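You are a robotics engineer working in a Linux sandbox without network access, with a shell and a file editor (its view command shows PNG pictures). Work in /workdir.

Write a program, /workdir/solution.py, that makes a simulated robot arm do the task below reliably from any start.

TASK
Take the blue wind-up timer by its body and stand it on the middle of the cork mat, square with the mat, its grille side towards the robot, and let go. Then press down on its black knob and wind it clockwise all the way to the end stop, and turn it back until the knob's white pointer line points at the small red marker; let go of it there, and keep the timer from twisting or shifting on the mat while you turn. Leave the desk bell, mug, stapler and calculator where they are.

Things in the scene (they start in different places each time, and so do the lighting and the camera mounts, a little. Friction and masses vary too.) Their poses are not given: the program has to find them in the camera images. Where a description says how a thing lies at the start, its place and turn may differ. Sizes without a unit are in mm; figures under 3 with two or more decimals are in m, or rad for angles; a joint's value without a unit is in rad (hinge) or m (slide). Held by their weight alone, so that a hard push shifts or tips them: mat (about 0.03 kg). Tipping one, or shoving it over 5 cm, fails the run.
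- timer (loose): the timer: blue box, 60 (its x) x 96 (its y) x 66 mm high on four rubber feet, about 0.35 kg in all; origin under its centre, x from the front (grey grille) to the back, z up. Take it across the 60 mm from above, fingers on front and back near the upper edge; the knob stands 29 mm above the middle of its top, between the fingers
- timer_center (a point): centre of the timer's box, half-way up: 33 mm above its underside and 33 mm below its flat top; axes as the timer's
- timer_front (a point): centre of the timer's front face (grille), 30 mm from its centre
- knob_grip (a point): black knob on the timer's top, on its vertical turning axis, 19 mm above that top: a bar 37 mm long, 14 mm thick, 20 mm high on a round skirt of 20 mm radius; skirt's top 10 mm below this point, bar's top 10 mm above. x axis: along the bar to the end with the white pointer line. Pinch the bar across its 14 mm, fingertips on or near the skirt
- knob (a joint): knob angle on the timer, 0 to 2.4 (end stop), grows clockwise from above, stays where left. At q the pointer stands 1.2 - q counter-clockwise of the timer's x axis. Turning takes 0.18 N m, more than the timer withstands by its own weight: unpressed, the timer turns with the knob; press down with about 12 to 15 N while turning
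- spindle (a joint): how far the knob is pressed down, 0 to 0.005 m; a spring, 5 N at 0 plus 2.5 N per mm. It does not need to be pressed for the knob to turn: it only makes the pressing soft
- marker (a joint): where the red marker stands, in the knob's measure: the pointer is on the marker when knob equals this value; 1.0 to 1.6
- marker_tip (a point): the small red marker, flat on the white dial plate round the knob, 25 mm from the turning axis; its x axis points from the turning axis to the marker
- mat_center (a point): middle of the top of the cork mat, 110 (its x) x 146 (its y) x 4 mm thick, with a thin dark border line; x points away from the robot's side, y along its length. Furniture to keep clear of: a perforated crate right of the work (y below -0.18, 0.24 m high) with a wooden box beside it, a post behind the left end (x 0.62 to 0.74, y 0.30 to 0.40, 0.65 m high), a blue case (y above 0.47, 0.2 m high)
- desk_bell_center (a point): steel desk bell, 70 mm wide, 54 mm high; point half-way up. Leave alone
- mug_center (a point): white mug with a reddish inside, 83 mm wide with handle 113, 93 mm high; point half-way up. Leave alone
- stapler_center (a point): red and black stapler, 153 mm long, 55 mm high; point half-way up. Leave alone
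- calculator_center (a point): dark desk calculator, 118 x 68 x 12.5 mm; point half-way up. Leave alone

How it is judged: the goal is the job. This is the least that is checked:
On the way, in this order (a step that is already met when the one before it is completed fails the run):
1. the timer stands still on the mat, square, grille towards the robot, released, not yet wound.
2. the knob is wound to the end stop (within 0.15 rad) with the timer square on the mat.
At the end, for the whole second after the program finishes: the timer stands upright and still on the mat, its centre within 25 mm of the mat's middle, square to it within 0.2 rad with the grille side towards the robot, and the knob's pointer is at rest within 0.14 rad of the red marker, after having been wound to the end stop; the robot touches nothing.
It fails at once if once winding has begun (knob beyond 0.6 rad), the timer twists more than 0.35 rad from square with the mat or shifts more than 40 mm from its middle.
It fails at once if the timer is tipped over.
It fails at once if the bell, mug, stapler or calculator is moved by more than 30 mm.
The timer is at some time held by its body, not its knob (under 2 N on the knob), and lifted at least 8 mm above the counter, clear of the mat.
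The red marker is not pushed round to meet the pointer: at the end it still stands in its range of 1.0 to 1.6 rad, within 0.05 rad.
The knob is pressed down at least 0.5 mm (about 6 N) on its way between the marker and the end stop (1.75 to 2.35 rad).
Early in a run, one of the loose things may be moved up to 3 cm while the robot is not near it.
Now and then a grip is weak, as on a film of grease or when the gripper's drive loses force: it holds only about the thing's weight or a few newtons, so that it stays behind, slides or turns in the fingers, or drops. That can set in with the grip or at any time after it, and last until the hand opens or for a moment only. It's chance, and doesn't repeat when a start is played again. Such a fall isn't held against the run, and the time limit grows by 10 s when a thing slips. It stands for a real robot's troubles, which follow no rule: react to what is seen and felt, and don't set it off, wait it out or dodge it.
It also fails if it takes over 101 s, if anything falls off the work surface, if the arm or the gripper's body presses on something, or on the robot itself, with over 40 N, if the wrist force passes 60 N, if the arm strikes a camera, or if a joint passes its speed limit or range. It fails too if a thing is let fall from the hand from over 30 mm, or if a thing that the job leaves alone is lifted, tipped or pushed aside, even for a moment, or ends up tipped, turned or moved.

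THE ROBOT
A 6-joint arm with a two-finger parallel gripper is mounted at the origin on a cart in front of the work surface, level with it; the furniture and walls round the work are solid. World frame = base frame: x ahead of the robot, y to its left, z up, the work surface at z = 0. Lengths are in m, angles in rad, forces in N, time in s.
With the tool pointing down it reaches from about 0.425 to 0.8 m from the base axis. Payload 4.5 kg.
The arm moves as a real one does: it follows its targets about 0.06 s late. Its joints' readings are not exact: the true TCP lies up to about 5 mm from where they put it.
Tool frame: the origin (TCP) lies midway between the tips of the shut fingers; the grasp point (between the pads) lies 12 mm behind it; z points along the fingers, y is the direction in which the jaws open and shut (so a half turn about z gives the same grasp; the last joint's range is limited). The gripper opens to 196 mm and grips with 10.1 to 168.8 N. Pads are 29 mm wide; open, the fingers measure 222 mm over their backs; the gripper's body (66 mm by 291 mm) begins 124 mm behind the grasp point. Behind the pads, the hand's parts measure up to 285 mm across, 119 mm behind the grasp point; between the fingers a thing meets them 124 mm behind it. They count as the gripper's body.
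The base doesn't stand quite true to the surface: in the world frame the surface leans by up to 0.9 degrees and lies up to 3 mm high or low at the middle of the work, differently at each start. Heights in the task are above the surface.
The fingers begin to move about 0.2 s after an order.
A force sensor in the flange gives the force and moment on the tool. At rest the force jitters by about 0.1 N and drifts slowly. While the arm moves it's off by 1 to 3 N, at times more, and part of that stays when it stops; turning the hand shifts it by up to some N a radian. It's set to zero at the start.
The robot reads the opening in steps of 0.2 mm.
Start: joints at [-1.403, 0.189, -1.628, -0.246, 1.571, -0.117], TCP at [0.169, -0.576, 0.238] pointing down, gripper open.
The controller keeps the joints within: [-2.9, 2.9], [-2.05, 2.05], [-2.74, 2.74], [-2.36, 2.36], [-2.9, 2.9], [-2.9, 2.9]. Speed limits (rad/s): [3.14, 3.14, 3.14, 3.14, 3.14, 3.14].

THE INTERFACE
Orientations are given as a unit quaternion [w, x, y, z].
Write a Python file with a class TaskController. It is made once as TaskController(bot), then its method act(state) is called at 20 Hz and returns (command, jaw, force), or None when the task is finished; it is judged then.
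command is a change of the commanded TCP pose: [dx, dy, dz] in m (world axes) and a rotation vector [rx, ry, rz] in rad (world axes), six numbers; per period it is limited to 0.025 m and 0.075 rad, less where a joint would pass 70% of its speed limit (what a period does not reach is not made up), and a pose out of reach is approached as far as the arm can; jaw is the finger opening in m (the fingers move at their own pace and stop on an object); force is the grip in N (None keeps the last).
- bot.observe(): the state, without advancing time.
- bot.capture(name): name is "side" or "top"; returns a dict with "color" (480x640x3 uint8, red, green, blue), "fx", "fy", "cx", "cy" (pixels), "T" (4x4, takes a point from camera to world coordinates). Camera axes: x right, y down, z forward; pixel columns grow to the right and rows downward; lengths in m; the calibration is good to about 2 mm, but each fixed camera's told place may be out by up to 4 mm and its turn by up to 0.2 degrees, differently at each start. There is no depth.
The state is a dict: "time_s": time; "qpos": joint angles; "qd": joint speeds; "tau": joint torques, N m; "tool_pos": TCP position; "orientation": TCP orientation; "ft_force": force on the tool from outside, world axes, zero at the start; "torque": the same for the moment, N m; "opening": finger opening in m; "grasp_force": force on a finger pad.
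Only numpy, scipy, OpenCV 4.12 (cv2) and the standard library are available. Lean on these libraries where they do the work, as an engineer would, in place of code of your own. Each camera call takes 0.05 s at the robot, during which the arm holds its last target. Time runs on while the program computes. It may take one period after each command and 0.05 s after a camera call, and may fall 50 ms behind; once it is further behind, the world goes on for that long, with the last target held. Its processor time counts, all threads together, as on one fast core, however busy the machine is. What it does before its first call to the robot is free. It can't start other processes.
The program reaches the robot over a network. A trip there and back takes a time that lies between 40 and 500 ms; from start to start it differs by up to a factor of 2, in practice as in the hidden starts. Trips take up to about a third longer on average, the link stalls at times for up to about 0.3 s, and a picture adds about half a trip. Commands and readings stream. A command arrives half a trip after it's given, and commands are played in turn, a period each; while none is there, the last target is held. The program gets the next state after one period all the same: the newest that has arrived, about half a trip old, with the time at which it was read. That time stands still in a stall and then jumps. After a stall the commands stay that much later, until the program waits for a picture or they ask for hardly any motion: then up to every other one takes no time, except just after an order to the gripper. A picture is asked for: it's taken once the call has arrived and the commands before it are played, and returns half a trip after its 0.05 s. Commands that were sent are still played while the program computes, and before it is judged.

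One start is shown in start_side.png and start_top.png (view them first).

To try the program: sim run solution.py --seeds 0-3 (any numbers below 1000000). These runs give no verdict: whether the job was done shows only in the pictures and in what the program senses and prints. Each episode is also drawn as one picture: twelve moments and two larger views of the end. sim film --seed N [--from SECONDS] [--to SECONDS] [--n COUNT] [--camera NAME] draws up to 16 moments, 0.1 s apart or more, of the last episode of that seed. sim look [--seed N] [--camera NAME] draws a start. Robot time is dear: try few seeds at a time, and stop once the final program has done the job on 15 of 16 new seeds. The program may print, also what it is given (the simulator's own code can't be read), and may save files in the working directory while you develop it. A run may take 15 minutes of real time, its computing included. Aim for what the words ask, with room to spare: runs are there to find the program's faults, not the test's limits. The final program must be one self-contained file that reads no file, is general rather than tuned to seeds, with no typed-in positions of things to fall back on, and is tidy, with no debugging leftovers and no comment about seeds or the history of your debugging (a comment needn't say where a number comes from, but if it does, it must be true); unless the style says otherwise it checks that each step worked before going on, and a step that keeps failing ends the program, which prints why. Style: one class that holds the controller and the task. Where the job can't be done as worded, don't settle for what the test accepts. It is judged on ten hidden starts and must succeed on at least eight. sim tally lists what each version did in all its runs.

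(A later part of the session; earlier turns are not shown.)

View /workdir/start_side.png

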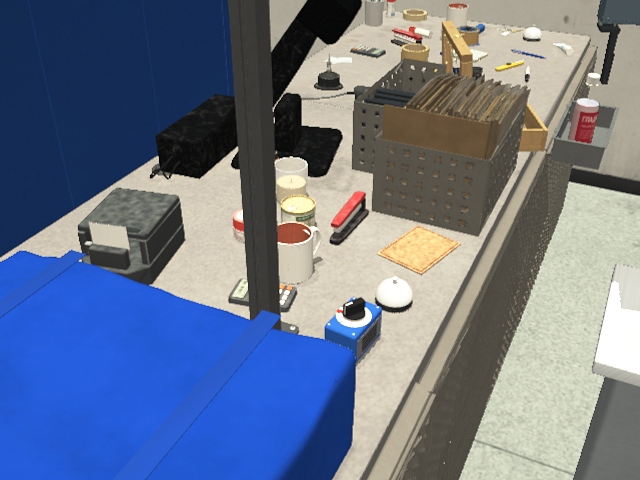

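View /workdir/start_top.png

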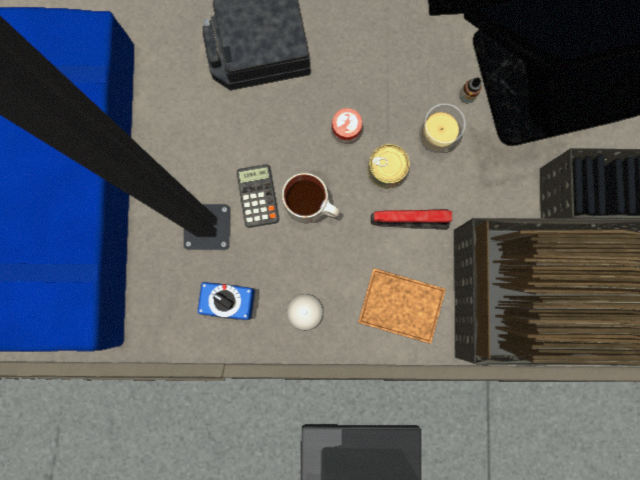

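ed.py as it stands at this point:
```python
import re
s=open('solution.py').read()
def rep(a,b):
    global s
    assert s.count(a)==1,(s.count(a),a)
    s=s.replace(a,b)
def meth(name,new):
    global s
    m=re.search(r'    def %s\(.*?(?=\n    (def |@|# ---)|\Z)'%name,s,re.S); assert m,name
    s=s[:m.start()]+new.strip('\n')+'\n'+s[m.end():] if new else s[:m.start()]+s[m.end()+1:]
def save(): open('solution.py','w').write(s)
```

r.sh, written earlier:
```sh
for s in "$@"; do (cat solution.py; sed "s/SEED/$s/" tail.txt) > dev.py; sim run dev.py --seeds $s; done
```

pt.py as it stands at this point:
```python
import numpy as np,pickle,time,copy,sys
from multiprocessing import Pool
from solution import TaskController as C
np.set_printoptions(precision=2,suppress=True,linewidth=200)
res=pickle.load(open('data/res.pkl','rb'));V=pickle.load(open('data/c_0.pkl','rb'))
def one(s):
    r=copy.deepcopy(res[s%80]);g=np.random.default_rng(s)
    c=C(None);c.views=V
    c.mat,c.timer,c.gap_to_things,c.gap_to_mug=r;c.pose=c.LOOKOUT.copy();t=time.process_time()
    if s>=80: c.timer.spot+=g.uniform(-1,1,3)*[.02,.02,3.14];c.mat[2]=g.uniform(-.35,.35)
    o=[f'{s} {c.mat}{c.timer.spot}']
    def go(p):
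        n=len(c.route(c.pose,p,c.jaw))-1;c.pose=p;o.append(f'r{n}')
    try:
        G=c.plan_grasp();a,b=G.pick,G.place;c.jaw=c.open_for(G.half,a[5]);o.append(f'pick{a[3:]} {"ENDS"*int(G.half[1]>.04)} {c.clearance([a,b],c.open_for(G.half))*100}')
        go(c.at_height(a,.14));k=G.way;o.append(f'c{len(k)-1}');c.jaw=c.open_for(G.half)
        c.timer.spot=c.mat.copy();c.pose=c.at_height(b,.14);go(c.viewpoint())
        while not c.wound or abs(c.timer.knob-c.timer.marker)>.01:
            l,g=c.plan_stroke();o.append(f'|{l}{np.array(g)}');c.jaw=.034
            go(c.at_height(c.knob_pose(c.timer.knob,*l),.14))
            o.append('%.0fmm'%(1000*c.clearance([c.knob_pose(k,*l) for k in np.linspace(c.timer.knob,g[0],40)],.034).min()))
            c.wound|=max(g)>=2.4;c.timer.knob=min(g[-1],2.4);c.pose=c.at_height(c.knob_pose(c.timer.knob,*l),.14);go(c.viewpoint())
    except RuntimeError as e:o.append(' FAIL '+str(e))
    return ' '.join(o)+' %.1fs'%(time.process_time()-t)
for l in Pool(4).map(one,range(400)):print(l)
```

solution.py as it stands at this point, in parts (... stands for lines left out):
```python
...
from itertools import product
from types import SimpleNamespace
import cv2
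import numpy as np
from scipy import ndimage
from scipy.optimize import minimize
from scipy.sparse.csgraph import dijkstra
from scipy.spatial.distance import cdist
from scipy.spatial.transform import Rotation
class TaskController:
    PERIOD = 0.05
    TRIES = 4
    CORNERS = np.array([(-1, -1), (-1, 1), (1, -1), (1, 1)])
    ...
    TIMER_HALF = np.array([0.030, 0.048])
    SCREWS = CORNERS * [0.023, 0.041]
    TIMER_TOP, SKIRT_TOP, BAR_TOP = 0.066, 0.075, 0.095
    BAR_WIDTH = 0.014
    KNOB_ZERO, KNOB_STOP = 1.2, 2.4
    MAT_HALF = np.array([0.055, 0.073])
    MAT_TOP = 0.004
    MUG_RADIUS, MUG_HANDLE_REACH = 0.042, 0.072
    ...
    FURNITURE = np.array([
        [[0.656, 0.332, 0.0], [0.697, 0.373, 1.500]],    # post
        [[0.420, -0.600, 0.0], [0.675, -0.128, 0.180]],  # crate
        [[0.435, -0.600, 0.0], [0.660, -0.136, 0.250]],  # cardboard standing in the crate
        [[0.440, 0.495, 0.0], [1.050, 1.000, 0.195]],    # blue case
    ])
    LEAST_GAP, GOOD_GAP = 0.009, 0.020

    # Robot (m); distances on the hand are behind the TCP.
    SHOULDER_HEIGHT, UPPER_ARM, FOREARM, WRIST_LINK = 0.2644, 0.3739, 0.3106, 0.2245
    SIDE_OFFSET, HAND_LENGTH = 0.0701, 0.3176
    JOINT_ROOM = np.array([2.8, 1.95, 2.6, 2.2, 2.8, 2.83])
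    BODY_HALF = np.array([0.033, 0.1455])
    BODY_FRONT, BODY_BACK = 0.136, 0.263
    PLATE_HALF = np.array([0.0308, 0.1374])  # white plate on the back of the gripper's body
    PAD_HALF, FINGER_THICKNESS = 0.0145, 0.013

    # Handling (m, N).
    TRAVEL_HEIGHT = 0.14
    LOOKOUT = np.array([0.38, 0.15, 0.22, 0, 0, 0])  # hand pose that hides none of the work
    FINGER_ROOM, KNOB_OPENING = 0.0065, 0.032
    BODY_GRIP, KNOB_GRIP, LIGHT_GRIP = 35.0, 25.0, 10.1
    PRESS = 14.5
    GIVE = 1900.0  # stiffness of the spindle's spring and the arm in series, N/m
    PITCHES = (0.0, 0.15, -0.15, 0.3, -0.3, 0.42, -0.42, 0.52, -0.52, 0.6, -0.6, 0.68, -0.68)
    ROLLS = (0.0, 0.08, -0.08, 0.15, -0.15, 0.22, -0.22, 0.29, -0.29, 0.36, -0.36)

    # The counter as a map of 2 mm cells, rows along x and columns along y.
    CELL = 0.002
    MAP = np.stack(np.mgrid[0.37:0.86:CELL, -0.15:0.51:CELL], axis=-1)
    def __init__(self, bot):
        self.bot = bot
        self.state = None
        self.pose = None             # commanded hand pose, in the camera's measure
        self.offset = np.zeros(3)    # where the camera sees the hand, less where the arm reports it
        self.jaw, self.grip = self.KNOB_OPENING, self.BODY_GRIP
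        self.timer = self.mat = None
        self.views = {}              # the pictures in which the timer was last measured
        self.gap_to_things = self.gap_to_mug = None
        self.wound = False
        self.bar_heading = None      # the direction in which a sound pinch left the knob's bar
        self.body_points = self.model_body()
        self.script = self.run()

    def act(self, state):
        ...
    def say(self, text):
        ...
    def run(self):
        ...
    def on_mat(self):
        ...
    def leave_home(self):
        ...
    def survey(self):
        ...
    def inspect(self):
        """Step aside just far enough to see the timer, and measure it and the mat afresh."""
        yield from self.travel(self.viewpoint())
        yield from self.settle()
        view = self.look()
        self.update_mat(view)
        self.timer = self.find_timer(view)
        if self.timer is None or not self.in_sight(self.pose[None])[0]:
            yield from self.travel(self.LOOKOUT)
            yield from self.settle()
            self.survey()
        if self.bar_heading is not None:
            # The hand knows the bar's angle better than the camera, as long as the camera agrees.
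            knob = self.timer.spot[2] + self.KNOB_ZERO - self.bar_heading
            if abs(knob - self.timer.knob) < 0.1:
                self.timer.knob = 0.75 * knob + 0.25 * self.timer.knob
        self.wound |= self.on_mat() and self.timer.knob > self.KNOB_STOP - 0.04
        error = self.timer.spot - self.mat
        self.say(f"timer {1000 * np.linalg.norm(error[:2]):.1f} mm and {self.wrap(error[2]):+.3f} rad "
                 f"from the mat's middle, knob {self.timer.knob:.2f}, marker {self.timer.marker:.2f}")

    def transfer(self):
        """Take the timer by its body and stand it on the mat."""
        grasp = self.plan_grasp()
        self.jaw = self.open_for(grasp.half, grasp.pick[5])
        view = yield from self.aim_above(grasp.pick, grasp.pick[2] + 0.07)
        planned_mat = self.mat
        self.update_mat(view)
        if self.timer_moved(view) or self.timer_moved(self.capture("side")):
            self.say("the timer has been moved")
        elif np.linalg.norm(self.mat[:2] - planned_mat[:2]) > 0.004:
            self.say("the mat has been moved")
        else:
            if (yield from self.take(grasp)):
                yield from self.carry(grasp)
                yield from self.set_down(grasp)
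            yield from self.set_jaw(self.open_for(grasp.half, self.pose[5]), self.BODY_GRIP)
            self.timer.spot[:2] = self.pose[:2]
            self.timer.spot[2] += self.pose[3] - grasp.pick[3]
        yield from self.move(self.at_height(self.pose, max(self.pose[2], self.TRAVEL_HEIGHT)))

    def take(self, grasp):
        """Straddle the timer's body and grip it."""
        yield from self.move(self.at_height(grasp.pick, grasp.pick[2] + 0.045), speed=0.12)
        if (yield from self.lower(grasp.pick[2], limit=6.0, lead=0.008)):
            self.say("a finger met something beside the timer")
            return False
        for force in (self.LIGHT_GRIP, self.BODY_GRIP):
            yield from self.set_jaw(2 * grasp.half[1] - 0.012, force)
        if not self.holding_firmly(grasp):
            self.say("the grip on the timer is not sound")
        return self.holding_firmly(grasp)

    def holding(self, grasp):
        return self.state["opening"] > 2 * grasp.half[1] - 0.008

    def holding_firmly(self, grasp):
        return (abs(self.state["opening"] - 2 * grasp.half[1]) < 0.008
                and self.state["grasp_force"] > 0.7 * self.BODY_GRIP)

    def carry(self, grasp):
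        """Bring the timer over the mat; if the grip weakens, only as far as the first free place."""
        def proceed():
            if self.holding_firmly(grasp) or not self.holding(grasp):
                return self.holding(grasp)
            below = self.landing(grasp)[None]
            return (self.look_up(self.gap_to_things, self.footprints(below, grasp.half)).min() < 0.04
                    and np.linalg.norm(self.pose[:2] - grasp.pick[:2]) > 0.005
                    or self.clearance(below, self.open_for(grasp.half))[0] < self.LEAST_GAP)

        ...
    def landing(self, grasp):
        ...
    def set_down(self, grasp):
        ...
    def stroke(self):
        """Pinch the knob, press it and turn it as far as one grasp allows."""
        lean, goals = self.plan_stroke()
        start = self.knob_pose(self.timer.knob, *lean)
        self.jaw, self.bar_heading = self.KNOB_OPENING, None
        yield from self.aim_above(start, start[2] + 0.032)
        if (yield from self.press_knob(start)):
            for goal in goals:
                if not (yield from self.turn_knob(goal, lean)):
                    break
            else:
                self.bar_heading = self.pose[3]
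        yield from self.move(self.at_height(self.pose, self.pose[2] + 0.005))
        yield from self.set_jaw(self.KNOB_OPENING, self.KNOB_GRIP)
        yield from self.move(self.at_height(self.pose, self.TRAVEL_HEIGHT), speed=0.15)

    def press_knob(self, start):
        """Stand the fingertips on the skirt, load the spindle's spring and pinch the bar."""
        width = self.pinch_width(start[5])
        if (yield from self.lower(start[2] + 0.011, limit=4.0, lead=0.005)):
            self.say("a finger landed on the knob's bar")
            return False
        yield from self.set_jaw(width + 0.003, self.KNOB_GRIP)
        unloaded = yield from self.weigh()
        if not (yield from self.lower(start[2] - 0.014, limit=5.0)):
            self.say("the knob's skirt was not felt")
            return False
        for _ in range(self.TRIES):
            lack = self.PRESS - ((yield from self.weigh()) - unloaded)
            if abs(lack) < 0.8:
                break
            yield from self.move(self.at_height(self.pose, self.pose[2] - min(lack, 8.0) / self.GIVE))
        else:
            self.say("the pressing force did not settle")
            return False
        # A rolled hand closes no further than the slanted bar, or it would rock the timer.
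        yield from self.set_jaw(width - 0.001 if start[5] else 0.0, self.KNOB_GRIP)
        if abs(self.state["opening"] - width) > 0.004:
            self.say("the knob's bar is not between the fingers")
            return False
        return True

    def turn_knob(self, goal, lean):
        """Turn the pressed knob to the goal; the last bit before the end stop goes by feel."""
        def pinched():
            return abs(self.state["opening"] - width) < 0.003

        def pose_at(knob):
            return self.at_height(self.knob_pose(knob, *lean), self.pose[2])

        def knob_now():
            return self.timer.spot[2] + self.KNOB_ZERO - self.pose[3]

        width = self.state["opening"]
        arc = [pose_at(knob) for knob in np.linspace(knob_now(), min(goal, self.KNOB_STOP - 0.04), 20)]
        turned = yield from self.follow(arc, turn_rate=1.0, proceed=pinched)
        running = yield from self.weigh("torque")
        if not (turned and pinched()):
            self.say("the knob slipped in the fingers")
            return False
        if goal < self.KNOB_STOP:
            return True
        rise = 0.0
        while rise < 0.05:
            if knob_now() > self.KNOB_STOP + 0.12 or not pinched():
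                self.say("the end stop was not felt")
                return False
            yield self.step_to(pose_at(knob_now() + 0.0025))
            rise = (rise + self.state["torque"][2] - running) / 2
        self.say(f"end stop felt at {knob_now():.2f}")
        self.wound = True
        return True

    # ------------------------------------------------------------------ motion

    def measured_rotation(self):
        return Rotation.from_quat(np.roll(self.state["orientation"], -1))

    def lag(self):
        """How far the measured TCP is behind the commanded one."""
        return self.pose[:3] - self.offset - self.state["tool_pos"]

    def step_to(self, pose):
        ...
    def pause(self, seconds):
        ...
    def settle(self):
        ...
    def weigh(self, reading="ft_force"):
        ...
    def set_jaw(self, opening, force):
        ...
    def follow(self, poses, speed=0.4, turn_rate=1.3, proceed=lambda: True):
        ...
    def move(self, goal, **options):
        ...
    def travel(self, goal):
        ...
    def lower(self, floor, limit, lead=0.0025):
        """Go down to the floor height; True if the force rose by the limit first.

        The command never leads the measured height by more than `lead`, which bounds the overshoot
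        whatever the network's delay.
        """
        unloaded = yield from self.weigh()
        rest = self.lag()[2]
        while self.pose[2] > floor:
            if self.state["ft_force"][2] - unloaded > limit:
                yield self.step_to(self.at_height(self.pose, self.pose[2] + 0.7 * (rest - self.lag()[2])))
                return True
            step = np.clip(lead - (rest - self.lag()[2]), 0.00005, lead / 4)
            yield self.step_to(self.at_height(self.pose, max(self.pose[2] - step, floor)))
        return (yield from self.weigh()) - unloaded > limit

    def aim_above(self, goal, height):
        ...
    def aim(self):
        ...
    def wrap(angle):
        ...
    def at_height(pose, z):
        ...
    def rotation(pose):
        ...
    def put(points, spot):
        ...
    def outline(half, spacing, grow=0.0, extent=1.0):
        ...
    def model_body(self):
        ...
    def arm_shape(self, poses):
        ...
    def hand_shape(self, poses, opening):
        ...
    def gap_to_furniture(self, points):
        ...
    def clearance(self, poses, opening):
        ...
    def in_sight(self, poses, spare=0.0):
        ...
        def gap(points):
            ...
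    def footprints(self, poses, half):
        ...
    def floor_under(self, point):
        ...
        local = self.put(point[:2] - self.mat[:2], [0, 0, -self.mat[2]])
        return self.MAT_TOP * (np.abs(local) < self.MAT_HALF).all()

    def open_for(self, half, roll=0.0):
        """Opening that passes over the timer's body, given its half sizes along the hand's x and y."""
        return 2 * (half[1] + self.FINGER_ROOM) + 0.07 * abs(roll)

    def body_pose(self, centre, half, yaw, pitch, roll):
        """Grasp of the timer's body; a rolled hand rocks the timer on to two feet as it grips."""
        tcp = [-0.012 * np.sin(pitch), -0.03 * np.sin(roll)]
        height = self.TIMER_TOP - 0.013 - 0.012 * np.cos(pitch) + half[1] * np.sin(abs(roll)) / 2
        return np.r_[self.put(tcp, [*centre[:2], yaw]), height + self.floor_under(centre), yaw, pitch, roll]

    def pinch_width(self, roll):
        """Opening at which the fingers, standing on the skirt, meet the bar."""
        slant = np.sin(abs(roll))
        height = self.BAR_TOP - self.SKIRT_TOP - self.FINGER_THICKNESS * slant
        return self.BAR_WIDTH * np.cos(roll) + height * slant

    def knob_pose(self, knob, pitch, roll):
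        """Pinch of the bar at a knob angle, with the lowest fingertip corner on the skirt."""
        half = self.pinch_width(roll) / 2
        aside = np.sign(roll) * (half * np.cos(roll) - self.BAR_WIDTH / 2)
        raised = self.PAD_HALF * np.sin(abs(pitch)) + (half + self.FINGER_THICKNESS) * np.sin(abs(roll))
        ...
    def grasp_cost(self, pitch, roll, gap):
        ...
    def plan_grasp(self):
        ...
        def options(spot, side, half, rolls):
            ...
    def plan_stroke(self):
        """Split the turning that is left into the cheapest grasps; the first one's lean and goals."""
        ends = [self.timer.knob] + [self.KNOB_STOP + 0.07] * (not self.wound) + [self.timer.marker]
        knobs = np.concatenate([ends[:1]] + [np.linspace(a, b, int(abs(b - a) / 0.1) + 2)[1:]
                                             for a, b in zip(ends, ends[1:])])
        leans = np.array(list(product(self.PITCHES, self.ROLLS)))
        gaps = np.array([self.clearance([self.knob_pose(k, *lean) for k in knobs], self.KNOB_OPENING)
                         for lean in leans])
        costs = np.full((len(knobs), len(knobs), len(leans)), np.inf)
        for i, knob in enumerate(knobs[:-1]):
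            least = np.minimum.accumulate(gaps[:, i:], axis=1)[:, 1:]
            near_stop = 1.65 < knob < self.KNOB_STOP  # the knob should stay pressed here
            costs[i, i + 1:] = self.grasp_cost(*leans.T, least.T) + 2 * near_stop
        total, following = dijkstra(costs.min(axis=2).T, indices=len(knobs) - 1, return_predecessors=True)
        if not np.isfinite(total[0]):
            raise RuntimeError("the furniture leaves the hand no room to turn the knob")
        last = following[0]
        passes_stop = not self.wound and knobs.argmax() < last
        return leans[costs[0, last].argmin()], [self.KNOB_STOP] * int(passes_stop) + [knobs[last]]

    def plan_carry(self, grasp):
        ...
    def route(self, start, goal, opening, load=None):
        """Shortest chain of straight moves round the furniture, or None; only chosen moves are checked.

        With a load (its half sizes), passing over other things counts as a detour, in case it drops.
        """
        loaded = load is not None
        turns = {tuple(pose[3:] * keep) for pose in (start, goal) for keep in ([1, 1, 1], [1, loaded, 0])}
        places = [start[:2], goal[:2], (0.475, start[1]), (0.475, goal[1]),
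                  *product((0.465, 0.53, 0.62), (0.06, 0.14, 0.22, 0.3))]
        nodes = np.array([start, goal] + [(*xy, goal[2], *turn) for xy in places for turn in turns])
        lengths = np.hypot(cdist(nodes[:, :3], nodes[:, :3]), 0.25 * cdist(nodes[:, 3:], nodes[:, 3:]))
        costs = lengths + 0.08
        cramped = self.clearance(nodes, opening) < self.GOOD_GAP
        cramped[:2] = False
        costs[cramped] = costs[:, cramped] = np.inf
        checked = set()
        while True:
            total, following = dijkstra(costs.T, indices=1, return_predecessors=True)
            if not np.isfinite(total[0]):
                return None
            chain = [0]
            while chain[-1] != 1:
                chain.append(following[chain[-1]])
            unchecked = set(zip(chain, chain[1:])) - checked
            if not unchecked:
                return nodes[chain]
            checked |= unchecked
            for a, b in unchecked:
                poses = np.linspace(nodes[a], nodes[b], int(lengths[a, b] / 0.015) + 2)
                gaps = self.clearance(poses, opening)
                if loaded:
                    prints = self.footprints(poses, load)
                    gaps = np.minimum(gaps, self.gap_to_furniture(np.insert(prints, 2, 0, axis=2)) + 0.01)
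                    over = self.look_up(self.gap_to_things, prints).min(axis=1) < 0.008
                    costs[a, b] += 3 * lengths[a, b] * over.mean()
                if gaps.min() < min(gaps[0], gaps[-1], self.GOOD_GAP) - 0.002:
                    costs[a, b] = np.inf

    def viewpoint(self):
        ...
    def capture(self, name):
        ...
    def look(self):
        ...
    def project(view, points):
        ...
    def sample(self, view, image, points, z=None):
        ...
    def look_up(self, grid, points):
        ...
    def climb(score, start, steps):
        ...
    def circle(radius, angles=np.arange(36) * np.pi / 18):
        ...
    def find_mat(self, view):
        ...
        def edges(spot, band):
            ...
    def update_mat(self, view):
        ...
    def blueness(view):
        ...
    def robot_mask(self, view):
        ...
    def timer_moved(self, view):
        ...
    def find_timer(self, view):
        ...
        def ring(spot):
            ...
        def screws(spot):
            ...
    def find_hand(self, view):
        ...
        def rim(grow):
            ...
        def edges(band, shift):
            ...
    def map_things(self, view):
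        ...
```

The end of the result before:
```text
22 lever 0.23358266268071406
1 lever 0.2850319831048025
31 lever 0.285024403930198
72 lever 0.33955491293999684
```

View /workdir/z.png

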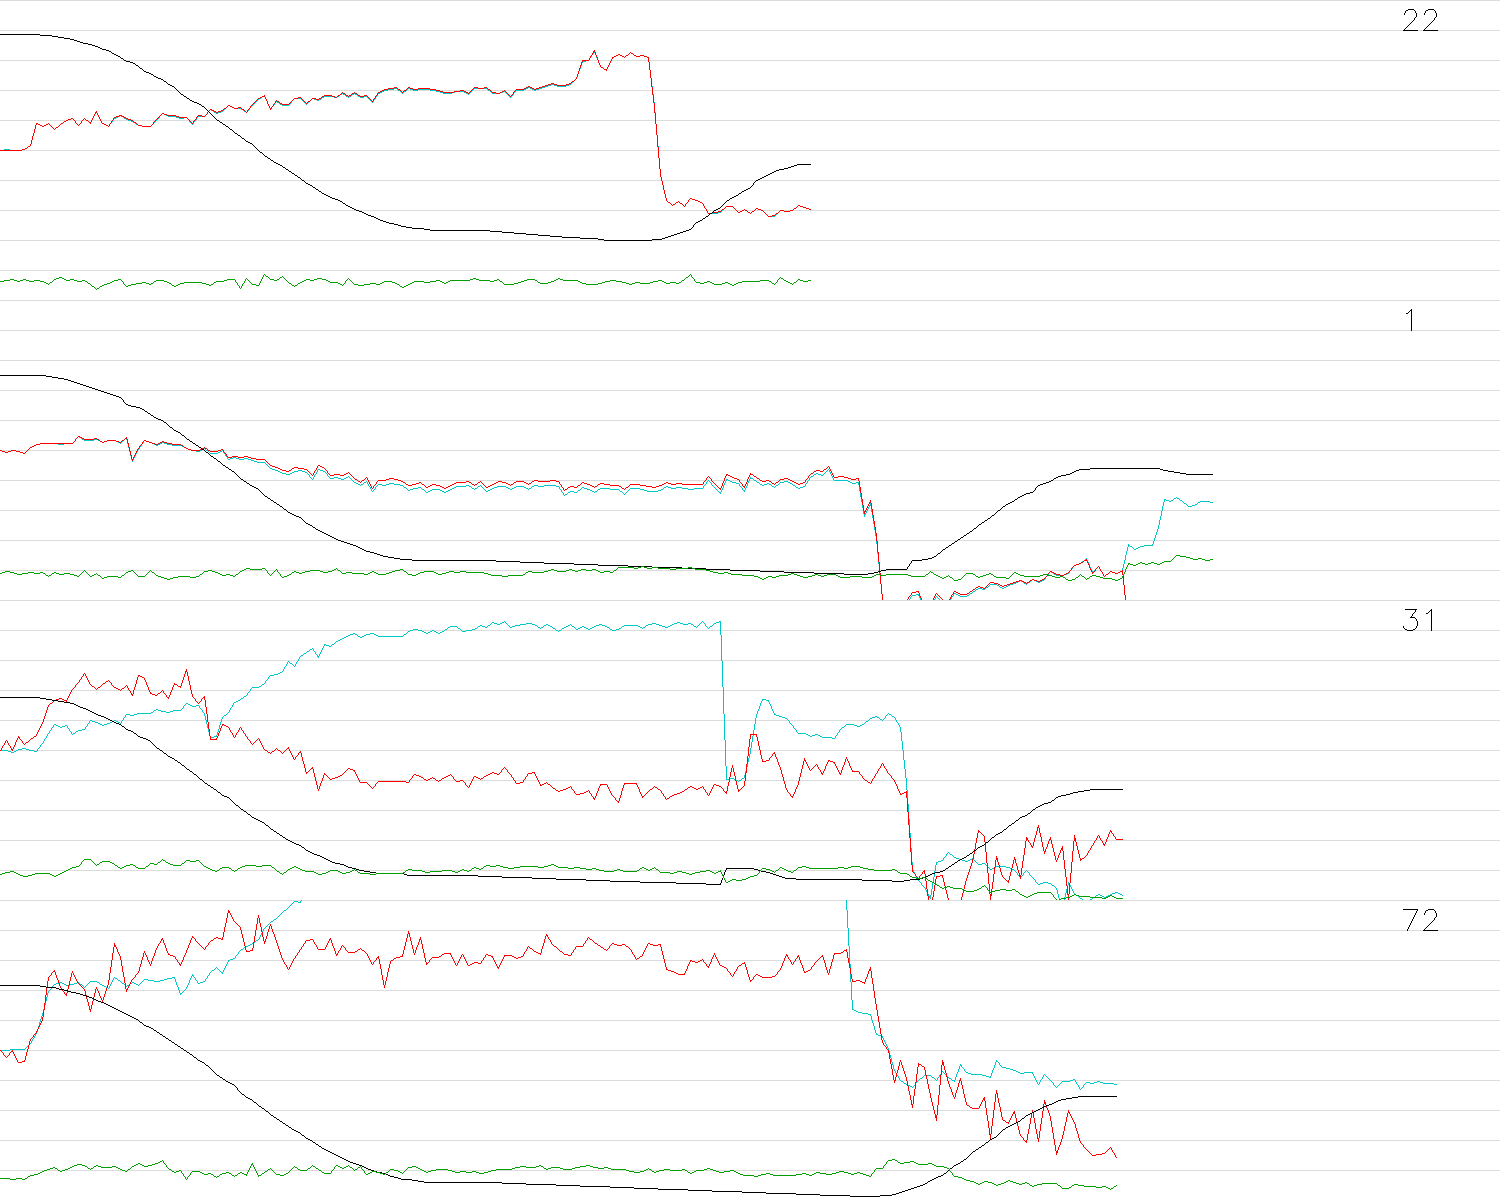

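```bash
cd /workdir; cat > e4.py <<'E'
from ed import *
rep("    PRESS = 14.5\n","    PRESS = 15.0\n")
rep("    SIDE_OFFSET, HAND_LENGTH = 0.0701, 0.3176","    SIDE_OFFSET, HAND_LENGTH, SENSOR_BACK = 0.0701, 0.3176, 0.28")
rep("    FINGER_ROOM, KNOB_OPENING = 0.0065, 0.032\n","    GRASP_DEPTH, FINGER_ROOM, KNOB_OPENING = 0.025, 0.0065, 0.030\n    PAST_STOP = 0.06  # how far the hand may turn beyond where the end stop is expected, rad\n")
rep("self.KNOB_STOP + 0.07]","self.KNOB_STOP + self.PAST_STOP]")
rep("self.KNOB_STOP - 0.04\n        error","self.KNOB_STOP - 0.03\n        error")
rep("self.jaw = self.open_for(grasp.half, grasp.pick[5])","self.jaw = grasp.opening")
rep("self.set_jaw(self.open_for(grasp.half, self.pose[5]), self.BODY_GRIP)","self.set_jaw(grasp.opening, self.BODY_GRIP)")
rep("self.clearance(below, self.open_for(grasp.half))","self.clearance(below, grasp.opening)")
meth('holding_firmly','''
    def holding_firmly(self, grasp):
        return (self.holding(grasp) and self.state["opening"] < grasp.opening - self.FINGER_ROOM
                and self.state["grasp_force"] > 0.7 * self.BODY_GRIP)
''')
meth('open_for','''
    def body_width(self, half, roll):
        """Opening at which the fingers meet the timer, given its half sizes along the hand's x and y."""
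        return 2 * half[1] * np.cos(roll) + self.GRASP_DEPTH * np.sin(abs(roll))
''')
meth('body_pose','''
    def body_pose(self, centre, half, yaw, pitch, roll):
        """Grasp of the upright timer, with the contacts above its centre of mass.

        A rolled hand holds it between the lowest edge or corner of one finger and the other's pad.
        """
        reach = self.body_width(half, roll) / 2
        along = -0.012 * (np.sign(pitch) if roll else np.sin(pitch))
        aside = np.sign(roll) * (reach * np.cos(roll) - half[1])
        height = self.floor_under(centre) + self.TIMER_TOP - self.GRASP_DEPTH + reach * np.sin(abs(roll))
        return np.r_[self.put([along, aside], [*centre[:2], yaw]), height, yaw, pitch, roll]
''')
meth('plan_grasp','''
    def list_grasps(self, start, goal):
        """Grasps that suit both spots with one lean, which keeps the timer upright; best first.

        The fingers go on front and back; on the two ends only where the furniture is in the way.
        """
        def options(spot):
            yaw = self.wrap(spot[2] + side)
            poses = np.array([self.body_pose(spot, half, y, *lean) for lean in leans
                              for y in (yaw, yaw - np.copysign(2 * np.pi, yaw))])
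            return poses.reshape(-1, 2, 6), self.clearance(poses, 2 * (half[1] + self.FINGER_ROOM)).reshape(-1, 2)

        leans = [(pitch, roll) for pitch, roll in product(self.PITCHES, self.ROLLS) if abs(roll) < 0.3]
        grasps = []
        for side, on_ends in ((np.pi / 2, False), (-np.pi / 2, False), (0, True), (np.pi, True)):
            half = self.TIMER_HALF if on_ends else self.TIMER_HALF[::-1]
            (picks, pick_gaps), (places, place_gaps) = options(start), options(goal)
            gaps = np.minimum(pick_gaps[:, :, None], place_gaps[:, None, :])
            for k, i, j in np.argwhere(gaps >= self.LEAST_GAP):
                (pitch, roll), pick, place = leans[k], picks[k, i], places[k, j]
                turn = abs(pick[3] - place[3]) + 0.7 * abs(place[3] - self.KNOB_ZERO)
                cost = (self.grasp_cost(pitch, roll, gaps[k, i, j]) + 0.1 * turn
                        + 2.5 * on_ends + 2.5 * bool(pitch and roll))
                grasps.append(SimpleNamespace(cost=cost, half=half, pick=pick, place=place,
                                              opening=self.body_width(half, roll) + 2 * self.FINGER_ROOM))
        return sorted(grasps, key=lambda grasp: grasp.cost)

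    def plan_grasp(self):
        """The best grasp with a way to the mat; failing that, one that turns the timer to allow one."""
        spot = self.timer.spot
        for turn in (0, 0.6, -0.6, 1.2, -1.2):
            turned = spot + [0, 0, turn]
            grasps = self.list_grasps(turned, self.mat)
            if grasps and turn:
                grasps = self.list_grasps(spot, turned)
            for grasp in grasps[:8]:
                above = self.at_height(grasp.pick, self.TRAVEL_HEIGHT)
                if self.route(self.pose, above, grasp.opening) is not None:
                    grasp.way = self.plan_carry(grasp)
                    if grasp.way is not None:
                        return grasp
        raise RuntimeError("the furniture leaves the hand no room to bring the timer to the mat")
''')
rep("[1, loaded, 0]","[1, loaded, loaded]")
rep('''        yield from self.move(self.at_height(self.pose, self.pose[2] + 0.005))
        yield from self.set_jaw(self.KNOB_OPENING, self.KNOB_GRIP)
''','''        # Ease the press and open only a little: fingertips sliding on the skirt would drag the timer.
        yield from self.move(self.at_height(self.pose, self.pose[2] + 0.005))
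        yield from self.set_jaw(max(self.state["opening"], self.pinch_width(lean[1])) + 0.004, self.KNOB_GRIP)
''')
meth('press_knob','''
    def press_knob(self, start):
        """Stand the fingertips on the skirt, load the spindle's spring and pinch the bar."""
        width = self.pinch_width(start[5])
        if (yield from self.lower(start[2] + 0.011, limit=4.0, lead=0.006)):
            self.say("a finger landed on the knob's bar")
            return False
        self.jaw, self.grip = width + 0.003, self.KNOB_GRIP
        if not (yield from self.lower(start[2] - 0.014, limit=5.0, lead=0.0035)):
            self.say("the knob's skirt was not felt")
            return False
        # A rolled hand closes no further than the slanted bar, or it would rock the timer.
        pinch = width - 0.001 if start[5] else 0.0
        for _ in range(self.TRIES + 1):
            lack = self.PRESS - ((yield from self.weigh()) - self.unloaded)
            if abs(lack) < 1.0 and self.jaw == pinch:
                break
            yield from self.move(self.at_height(self.pose, self.pose[2] - np.clip(lack, -4, 9) / self.GIVE))
            if self.jaw != pinch:
                yield from self.set_jaw(pinch, self.KNOB_GRIP)
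        else:
            self.say("the pressing force did not settle")
            return False
        if abs(self.state["opening"] - width) > 0.003:
            self.say("the knob's bar is not flat between the fingers")
            return False
        return True
''')
meth('turn_knob','''
    def turn_knob(self, goal, lean):
        """Turn the pressed knob to the goal; False if that needs checking with the camera.

        The last bit before the end stop goes slowly and by feel.
        """
        def pinched():
            return abs(self.state["opening"] - width) < 0.002

        def pose_at(knob):
            return self.at_height(self.knob_pose(knob, *lean), self.pose[2])

        def knob_now():
            return self.timer.spot[2] + self.KNOB_ZERO - self.pose[3]

        width = self.state["opening"]
        arc = [pose_at(knob) for knob in np.linspace(knob_now(), min(goal, self.KNOB_STOP - 0.035), 20)]
        turned = yield from self.follow(arc, turn_rate=1.2, proceed=pinched)
        running = yield from self.average(self.knob_torque)
        if not (turned and pinched()):
            self.say("the knob slipped in the fingers")
            return False
        if goal < self.KNOB_STOP:
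            return True
        rise, clear_rise = 0.0, 0.05 + 0.08 * np.linalg.norm(lean)
        while pinched() and knob_now() < self.KNOB_STOP + (self.PAST_STOP if rise < clear_rise else 0.005):
            yield self.step_to(pose_at(knob_now() + 0.003))
            rise = (rise + self.knob_torque() - running) / 2
        felt = max(rise, (yield from self.average(self.knob_torque)) - running) >= clear_rise
        self.say(f"end stop {'felt' if felt else 'not felt'} with the hand at {knob_now():.2f}")
        # On so short a turn the timer can't have twisted far enough to take the stop out of reach.
        seen_near_stop = self.timer.knob > self.KNOB_STOP - 0.2
        self.wound = pinched() and (felt or seen_near_stop)
        return self.wound
''')
meth('weigh','''
    def average(self, reading):
        """Mean of a reading with the arm at rest."""
        yield from self.settle()
        values = [reading()]
        for _ in range(3):
            yield np.zeros(6)
            values.append(reading())
        return np.mean(values)

    def weigh(self):
        return (yield from self.average(lambda: self.state["ft_force"][2]))

    def knob_torque(self):
        """Moment on the tool about the vertical through the TCP."""
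        lever = self.measured_rotation().apply([0, 0, self.SENSOR_BACK])
        return (self.state["torque"] - np.cross(lever, self.state["ft_force"]))[2]
''')
rep("        unloaded = yield from self.weigh()\n        rest","        self.unloaded = yield from self.weigh()\n        rest")
rep('[2] - unloaded > limit:','[2] - self.unloaded > limit:')
rep('self.weigh()) - unloaded > limit','self.weigh()) - self.unloaded > limit')
rep("        self.wound = False\n","        self.unloaded = 0.0          # vertical force reading before the last guarded descent\n        self.wound = False\n")
save()
E
python3 e4.py
python3 - <<'E'
t=open('/workdir/pt.py').read()
a=t.index("        G=c.plan_grasp()");b=t.index("        while not c.wound")
t=t[:a]+'''        for _ in range(3):
            G=c.plan_grasp();a,b=G.pick,G.place;c.jaw=G.opening;o.append(f'pick{a[3:]} {"ENDS"*int(G.half[1]>.04)} {"ROLL"*int(a[5]!=0)}{"BOTH"*int(a[5]*a[4]!=0)} {c.clearance([a,b],G.opening)*100}')
            go(c.at_height(a,.14));k=G.way;o.append(f'c{len(k)-1}');far=np.linalg.norm(a[:2]-b[:2])>.05
            c.timer.spot=c.mat.copy() if far else c.timer.spot+[0,0,b[3]-a[3]];c.pose=c.at_height(b,.14);go(c.viewpoint())
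            if far:break
            o.append('TURN')
'''+t[b:]
t=t.replace("except RuntimeError","except (RuntimeError,TypeError)")
open('/workdir/pt.py','w').write(t)
E
OMP_NUM_THREADS=1 python3 pt.py > pt.txt; for k in ENDS ROLL BOTH TURN; do grep -c $k pt.txt; done; grep FAIL pt.txt; head -80 pt.txt | grep -E "ENDS|ROLL|TURN"; awk '{print $NF}' pt.txt | sort -n | tail -3
```

```text
24
71
14
5
0 [0.52 0.33 0.16][ 0.6  -0.01 -1.76] pick[-0.19  0.   -0.29]  ROLL [2.46 3.47] r1 c2 r1 |[-0.15  0.  ][2.4 1.6] r1 17mm r1 0.7s
1 [ 0.54  0.03 -0.06][ 0.55  0.4  -2.25] pick[-0.67  0.    0.29]  ROLL [ 2.48 11.2 ] r1 c3 r1 |[ 0.   -0.08][2.4  1.33] r1 23mm r1 0.7s
9 [0.59 0.06 0.29][ 0.54  0.39 -1.49] pick[0.08 0.   0.29]  ROLL [ 2.72 13.43] r1 c2 r1 |[0. 0.][2.4  1.43] r1 45mm r1 0.6s
10 [0.61 0.35 0.24][ 0.51 -0.05  0.46] pick[ 0.46  0.6  -0.29] ENDS ROLLBOTH [1.5  5.26] r1 c1 r1 TURN pick[ 1.66 -0.3   0.15] ENDS ROLLBOTH [1.56 2.67] r1 c2 r1 |[-0.42  0.08][2.4  1.17] r1 12mm r1 1.4s
14 [0.64 0.05 0.15][ 0.51  0.37 -1.57] pick[0.   0.   0.22]  ROLL [ 2.21 13.54] r1 c2 r1 |[0. 0.][2.4  1.09] r1 38mm r1 0.7s
25 [0.51 0.19 0.2 ][0.57 0.01 1.6 ] pick[ 0.03  0.   -0.15]  ROLL [2.09 7.77] r1 c1 r1 |[0. 0.][2.4  1.37] r1 56mm r1 0.5s
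39 [ 0.61  0.08 -0.19][0.51 0.39 2.96] pick[-1.75  0.    0.08]  ROLL [ 1.51 15.56] r1 c3 r1 |[0. 0.][2.4  1.48] r1 64mm r1 0.7s
40 [ 0.64  0.   -0.12][ 0.57  0.39 -1.11] pick[0.46 0.   0.22]  ROLL [1.47 9.54] r1 c3 r1 |[ 0.   -0.22][2.4  1.22] r1 22mm r1 0.8s
42 [0.51 0.32 0.19][0.56 0.   0.23] pick[ 1.8   0.   -0.15]  ROLL [6.24 2.1 ] r1 c3 r1 |[-0.15  0.  ][2.4  1.29] r1 24mm r1 0.8s
44 [ 0.52  0.22 -0.12][ 0.58 -0.02 -0.79] pick[ 0.78  0.   -0.29]  ROLL [1.79 9.47] r1 c2 r1 |[0. 0.][2.4  1.59] r1 27mm r1 0.6s
46 [0.56 0.29 0.19][ 0.57 -0.02  0.14] pick[ 1.71 -0.3   0.15]  ROLLBOTH [1.73 1.76] r1 c2 r1 |[-0.6  0. ][2.4  1.31] r1 23mm r1 0.6s
47 [0.6  0.38 0.24][0.54 0.12 2.8 ] pick[ 2.8  -0.15  0.22] ENDS ROLLBOTH [4.03 1.93] r1 c2 r1 |[-0.52  0.  ][0.93] r1 22mm r1 |[-0.15  0.  ][2.4  1.57] r1 14mm r1 0.8s
49 [0.6  0.3  0.27][0.59 0.06 1.3 ] pick[1.3 0.  0. ] ENDS  [12.21  1.95] r1 c2 r1 |[-0.6   0.08][2.4  1.07] r1 19mm r1 0.6s
69 [ 0.53  0.27 -0.04][ 0.54 -0.03 -0.64] pick[ 0.93  0.   -0.29]  ROLL [2.06 4.25] r1 c3 r1 |[0.   0.22][2.4  1.28] r1 20mm r1 0.7s
73 [ 0.61  0.01 -0.23][0.56 0.39 0.94] pick[ 2.51  0.   -0.22]  ROLL [1.54 9.66] r2 c3 r1 |[ 0.   -0.15][2.4  1.05] r1 22mm r1 0.8s
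74 [0.56 0.01 0.17][0.54 0.3  0.2 ] pick[ 1.77  0.   -0.29]  ROLL [1.94 7.61] r1 c2 r1 |[ 0.   -0.22][2.4  1.12] r1 25mm r1 0.7s
1.5s
1.6s
1.7s
```

```bash
cd /workdir; bash r.sh 0 17 6 | grep -v "moved [ts]"
```

```text
seed 0: ran (38.55 s, 0.67 s of it while the program computed)
  peaks (forces smoothed over 0.04 s; joint_speed as a share of its limit): {'wrist_N': 18.17, 'joint_speed': 0.41}
  printed:
      3.8 s    mat [0.518  0.335  0.1588]
      3.8 s    timer [ 0.6006 -0.0054 -1.7641] 0.154
      6.0 s    hand [0.0022 0.0006 0.    ] at [ 0.6004 -0.0064  0.1202 -0.1933  0.     -0.29  ]
      6.0 s    mat [0.518  0.335  0.1586]
     14.1 s    hand [0.0025 0.0001 0.    ] at [ 0.5189  0.3351  0.1302  1.7296  0.     -0.29  ]
     20.3 s    mat [0.5186 0.3353 0.1591]
     20.3 s    timer [0.5151 0.3381 0.1634] 0.152
     20.3 s  timer 4.5 mm and +0.004 rad from the mat's middle, knob 0.15, marker 1.60
     22.4 s    hand [0.0026 0.0001 0.    ] at [ 0.5151  0.3381  0.1132  1.2113 -0.15    0.    ]
     33.0 s  end stop felt with the hand at 2.46
     37.1 s    mat [0.5182 0.3367 0.1303]
     37.1 s    timer [0.5146 0.34   0.1327] 1.587
     37.1 s  timer 4.8 mm and +0.002 rad from the mat's middle, knob 1.57, marker 1.61
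     37.1 s  done
seed 0 drawn, picture: /workdir/pics/film_14_0.png
1 run
seed 17: stopped at 18.86 s: the arm or the gripper's body pressed on something with over 40 N (gripper body/arm wrist3 on post_left_c0) (18.86 s, 0.97 s of it while the program computed)
  peaks (forces smoothed over 0.04 s; joint_speed as a share of its limit): {'wrist_N': 35.13, 'joint_speed': 0.39}
  printed:
      3.9 s    mat [0.5576 0.3525 0.0773]
      3.9 s    timer [0.544  0.0529 0.5517] 0.306
      8.5 s    hand [-0.0045  0.002   0.    ] at [0.5471 0.0478 0.111  2.1225 0.52   0.    ]
      8.6 s    mat [0.5724 0.3688 0.0774]
      8.9 s  the mat has been moved
     10.2 s    mat [0.5724 0.3694 0.072 ]
     10.2 s    timer [0.544  0.0529 0.5524] 0.307
     10.2 s  timer 317.8 mm and +0.480 rad from the mat's middle, knob 0.31, marker 1.25
     11.8 s    hand [-0.0043  0.0019  0.    ] at [0.5466 0.0488 0.111  2.1232 0.42   0.    ]
     11.9 s    mat [0.5724 0.3685 0.0742]
seed 17 drawn, picture: /workdir/pics/film_15_17.png
1 run
seed 6: stopped at 39.94 s: the arm or the gripper's body pressed on something with over 40 N (gripper body/arm wrist3 on post_left_c1) (39.94 s, 0.68 s of it while the program computed)
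  peaks (forces smoothed over 0.04 s; joint_speed as a share of its limit): {'wrist_N': 41.46, 'joint_speed': 0.46}
  printed:
      4.1 s    mat [ 0.6549  0.2705 -0.1179]
      4.1 s    timer [ 0.5197  0.0851 -0.2537] 0.225
      6.9 s    hand [-0.0002 -0.0014  0.    ] at [0.5197 0.0851 0.111  1.3171 0.     0.    ]
      7.0 s    mat [ 0.6549  0.2705 -0.1182]
     14.4 s    hand [ 0.     -0.0011  0.    ] at [0.6549 0.2705 0.161  1.4529 0.     0.    ]
     21.7 s    mat [ 0.656  0.271 -0.117]
     21.7 s    timer [ 0.6551  0.2707 -0.1222] 0.214
     21.7 s  timer 0.9 mm and -0.005 rad from the mat's middle, knob 0.21, marker 1.06
     24.5 s    hand [-0.0011 -0.0024  0.    ] at [ 0.6551  0.2707  0.1192  0.8642 -0.6     0.    ]
     37.2 s    mat [ 0.6567  0.2726 -0.1352]
     37.2 s    timer [ 0.6557  0.2725 -0.1338] 1.35
     37.2 s  timer 1.0 mm and +0.001 rad from the mat's middle, knob 1.37, marker 1.07
seed 6 drawn, picture: /workdir/pics/film_16_6.png
1 run
```

View /workdir/pics/film_15_17.png

View /workdir/pics/film_16_6.png

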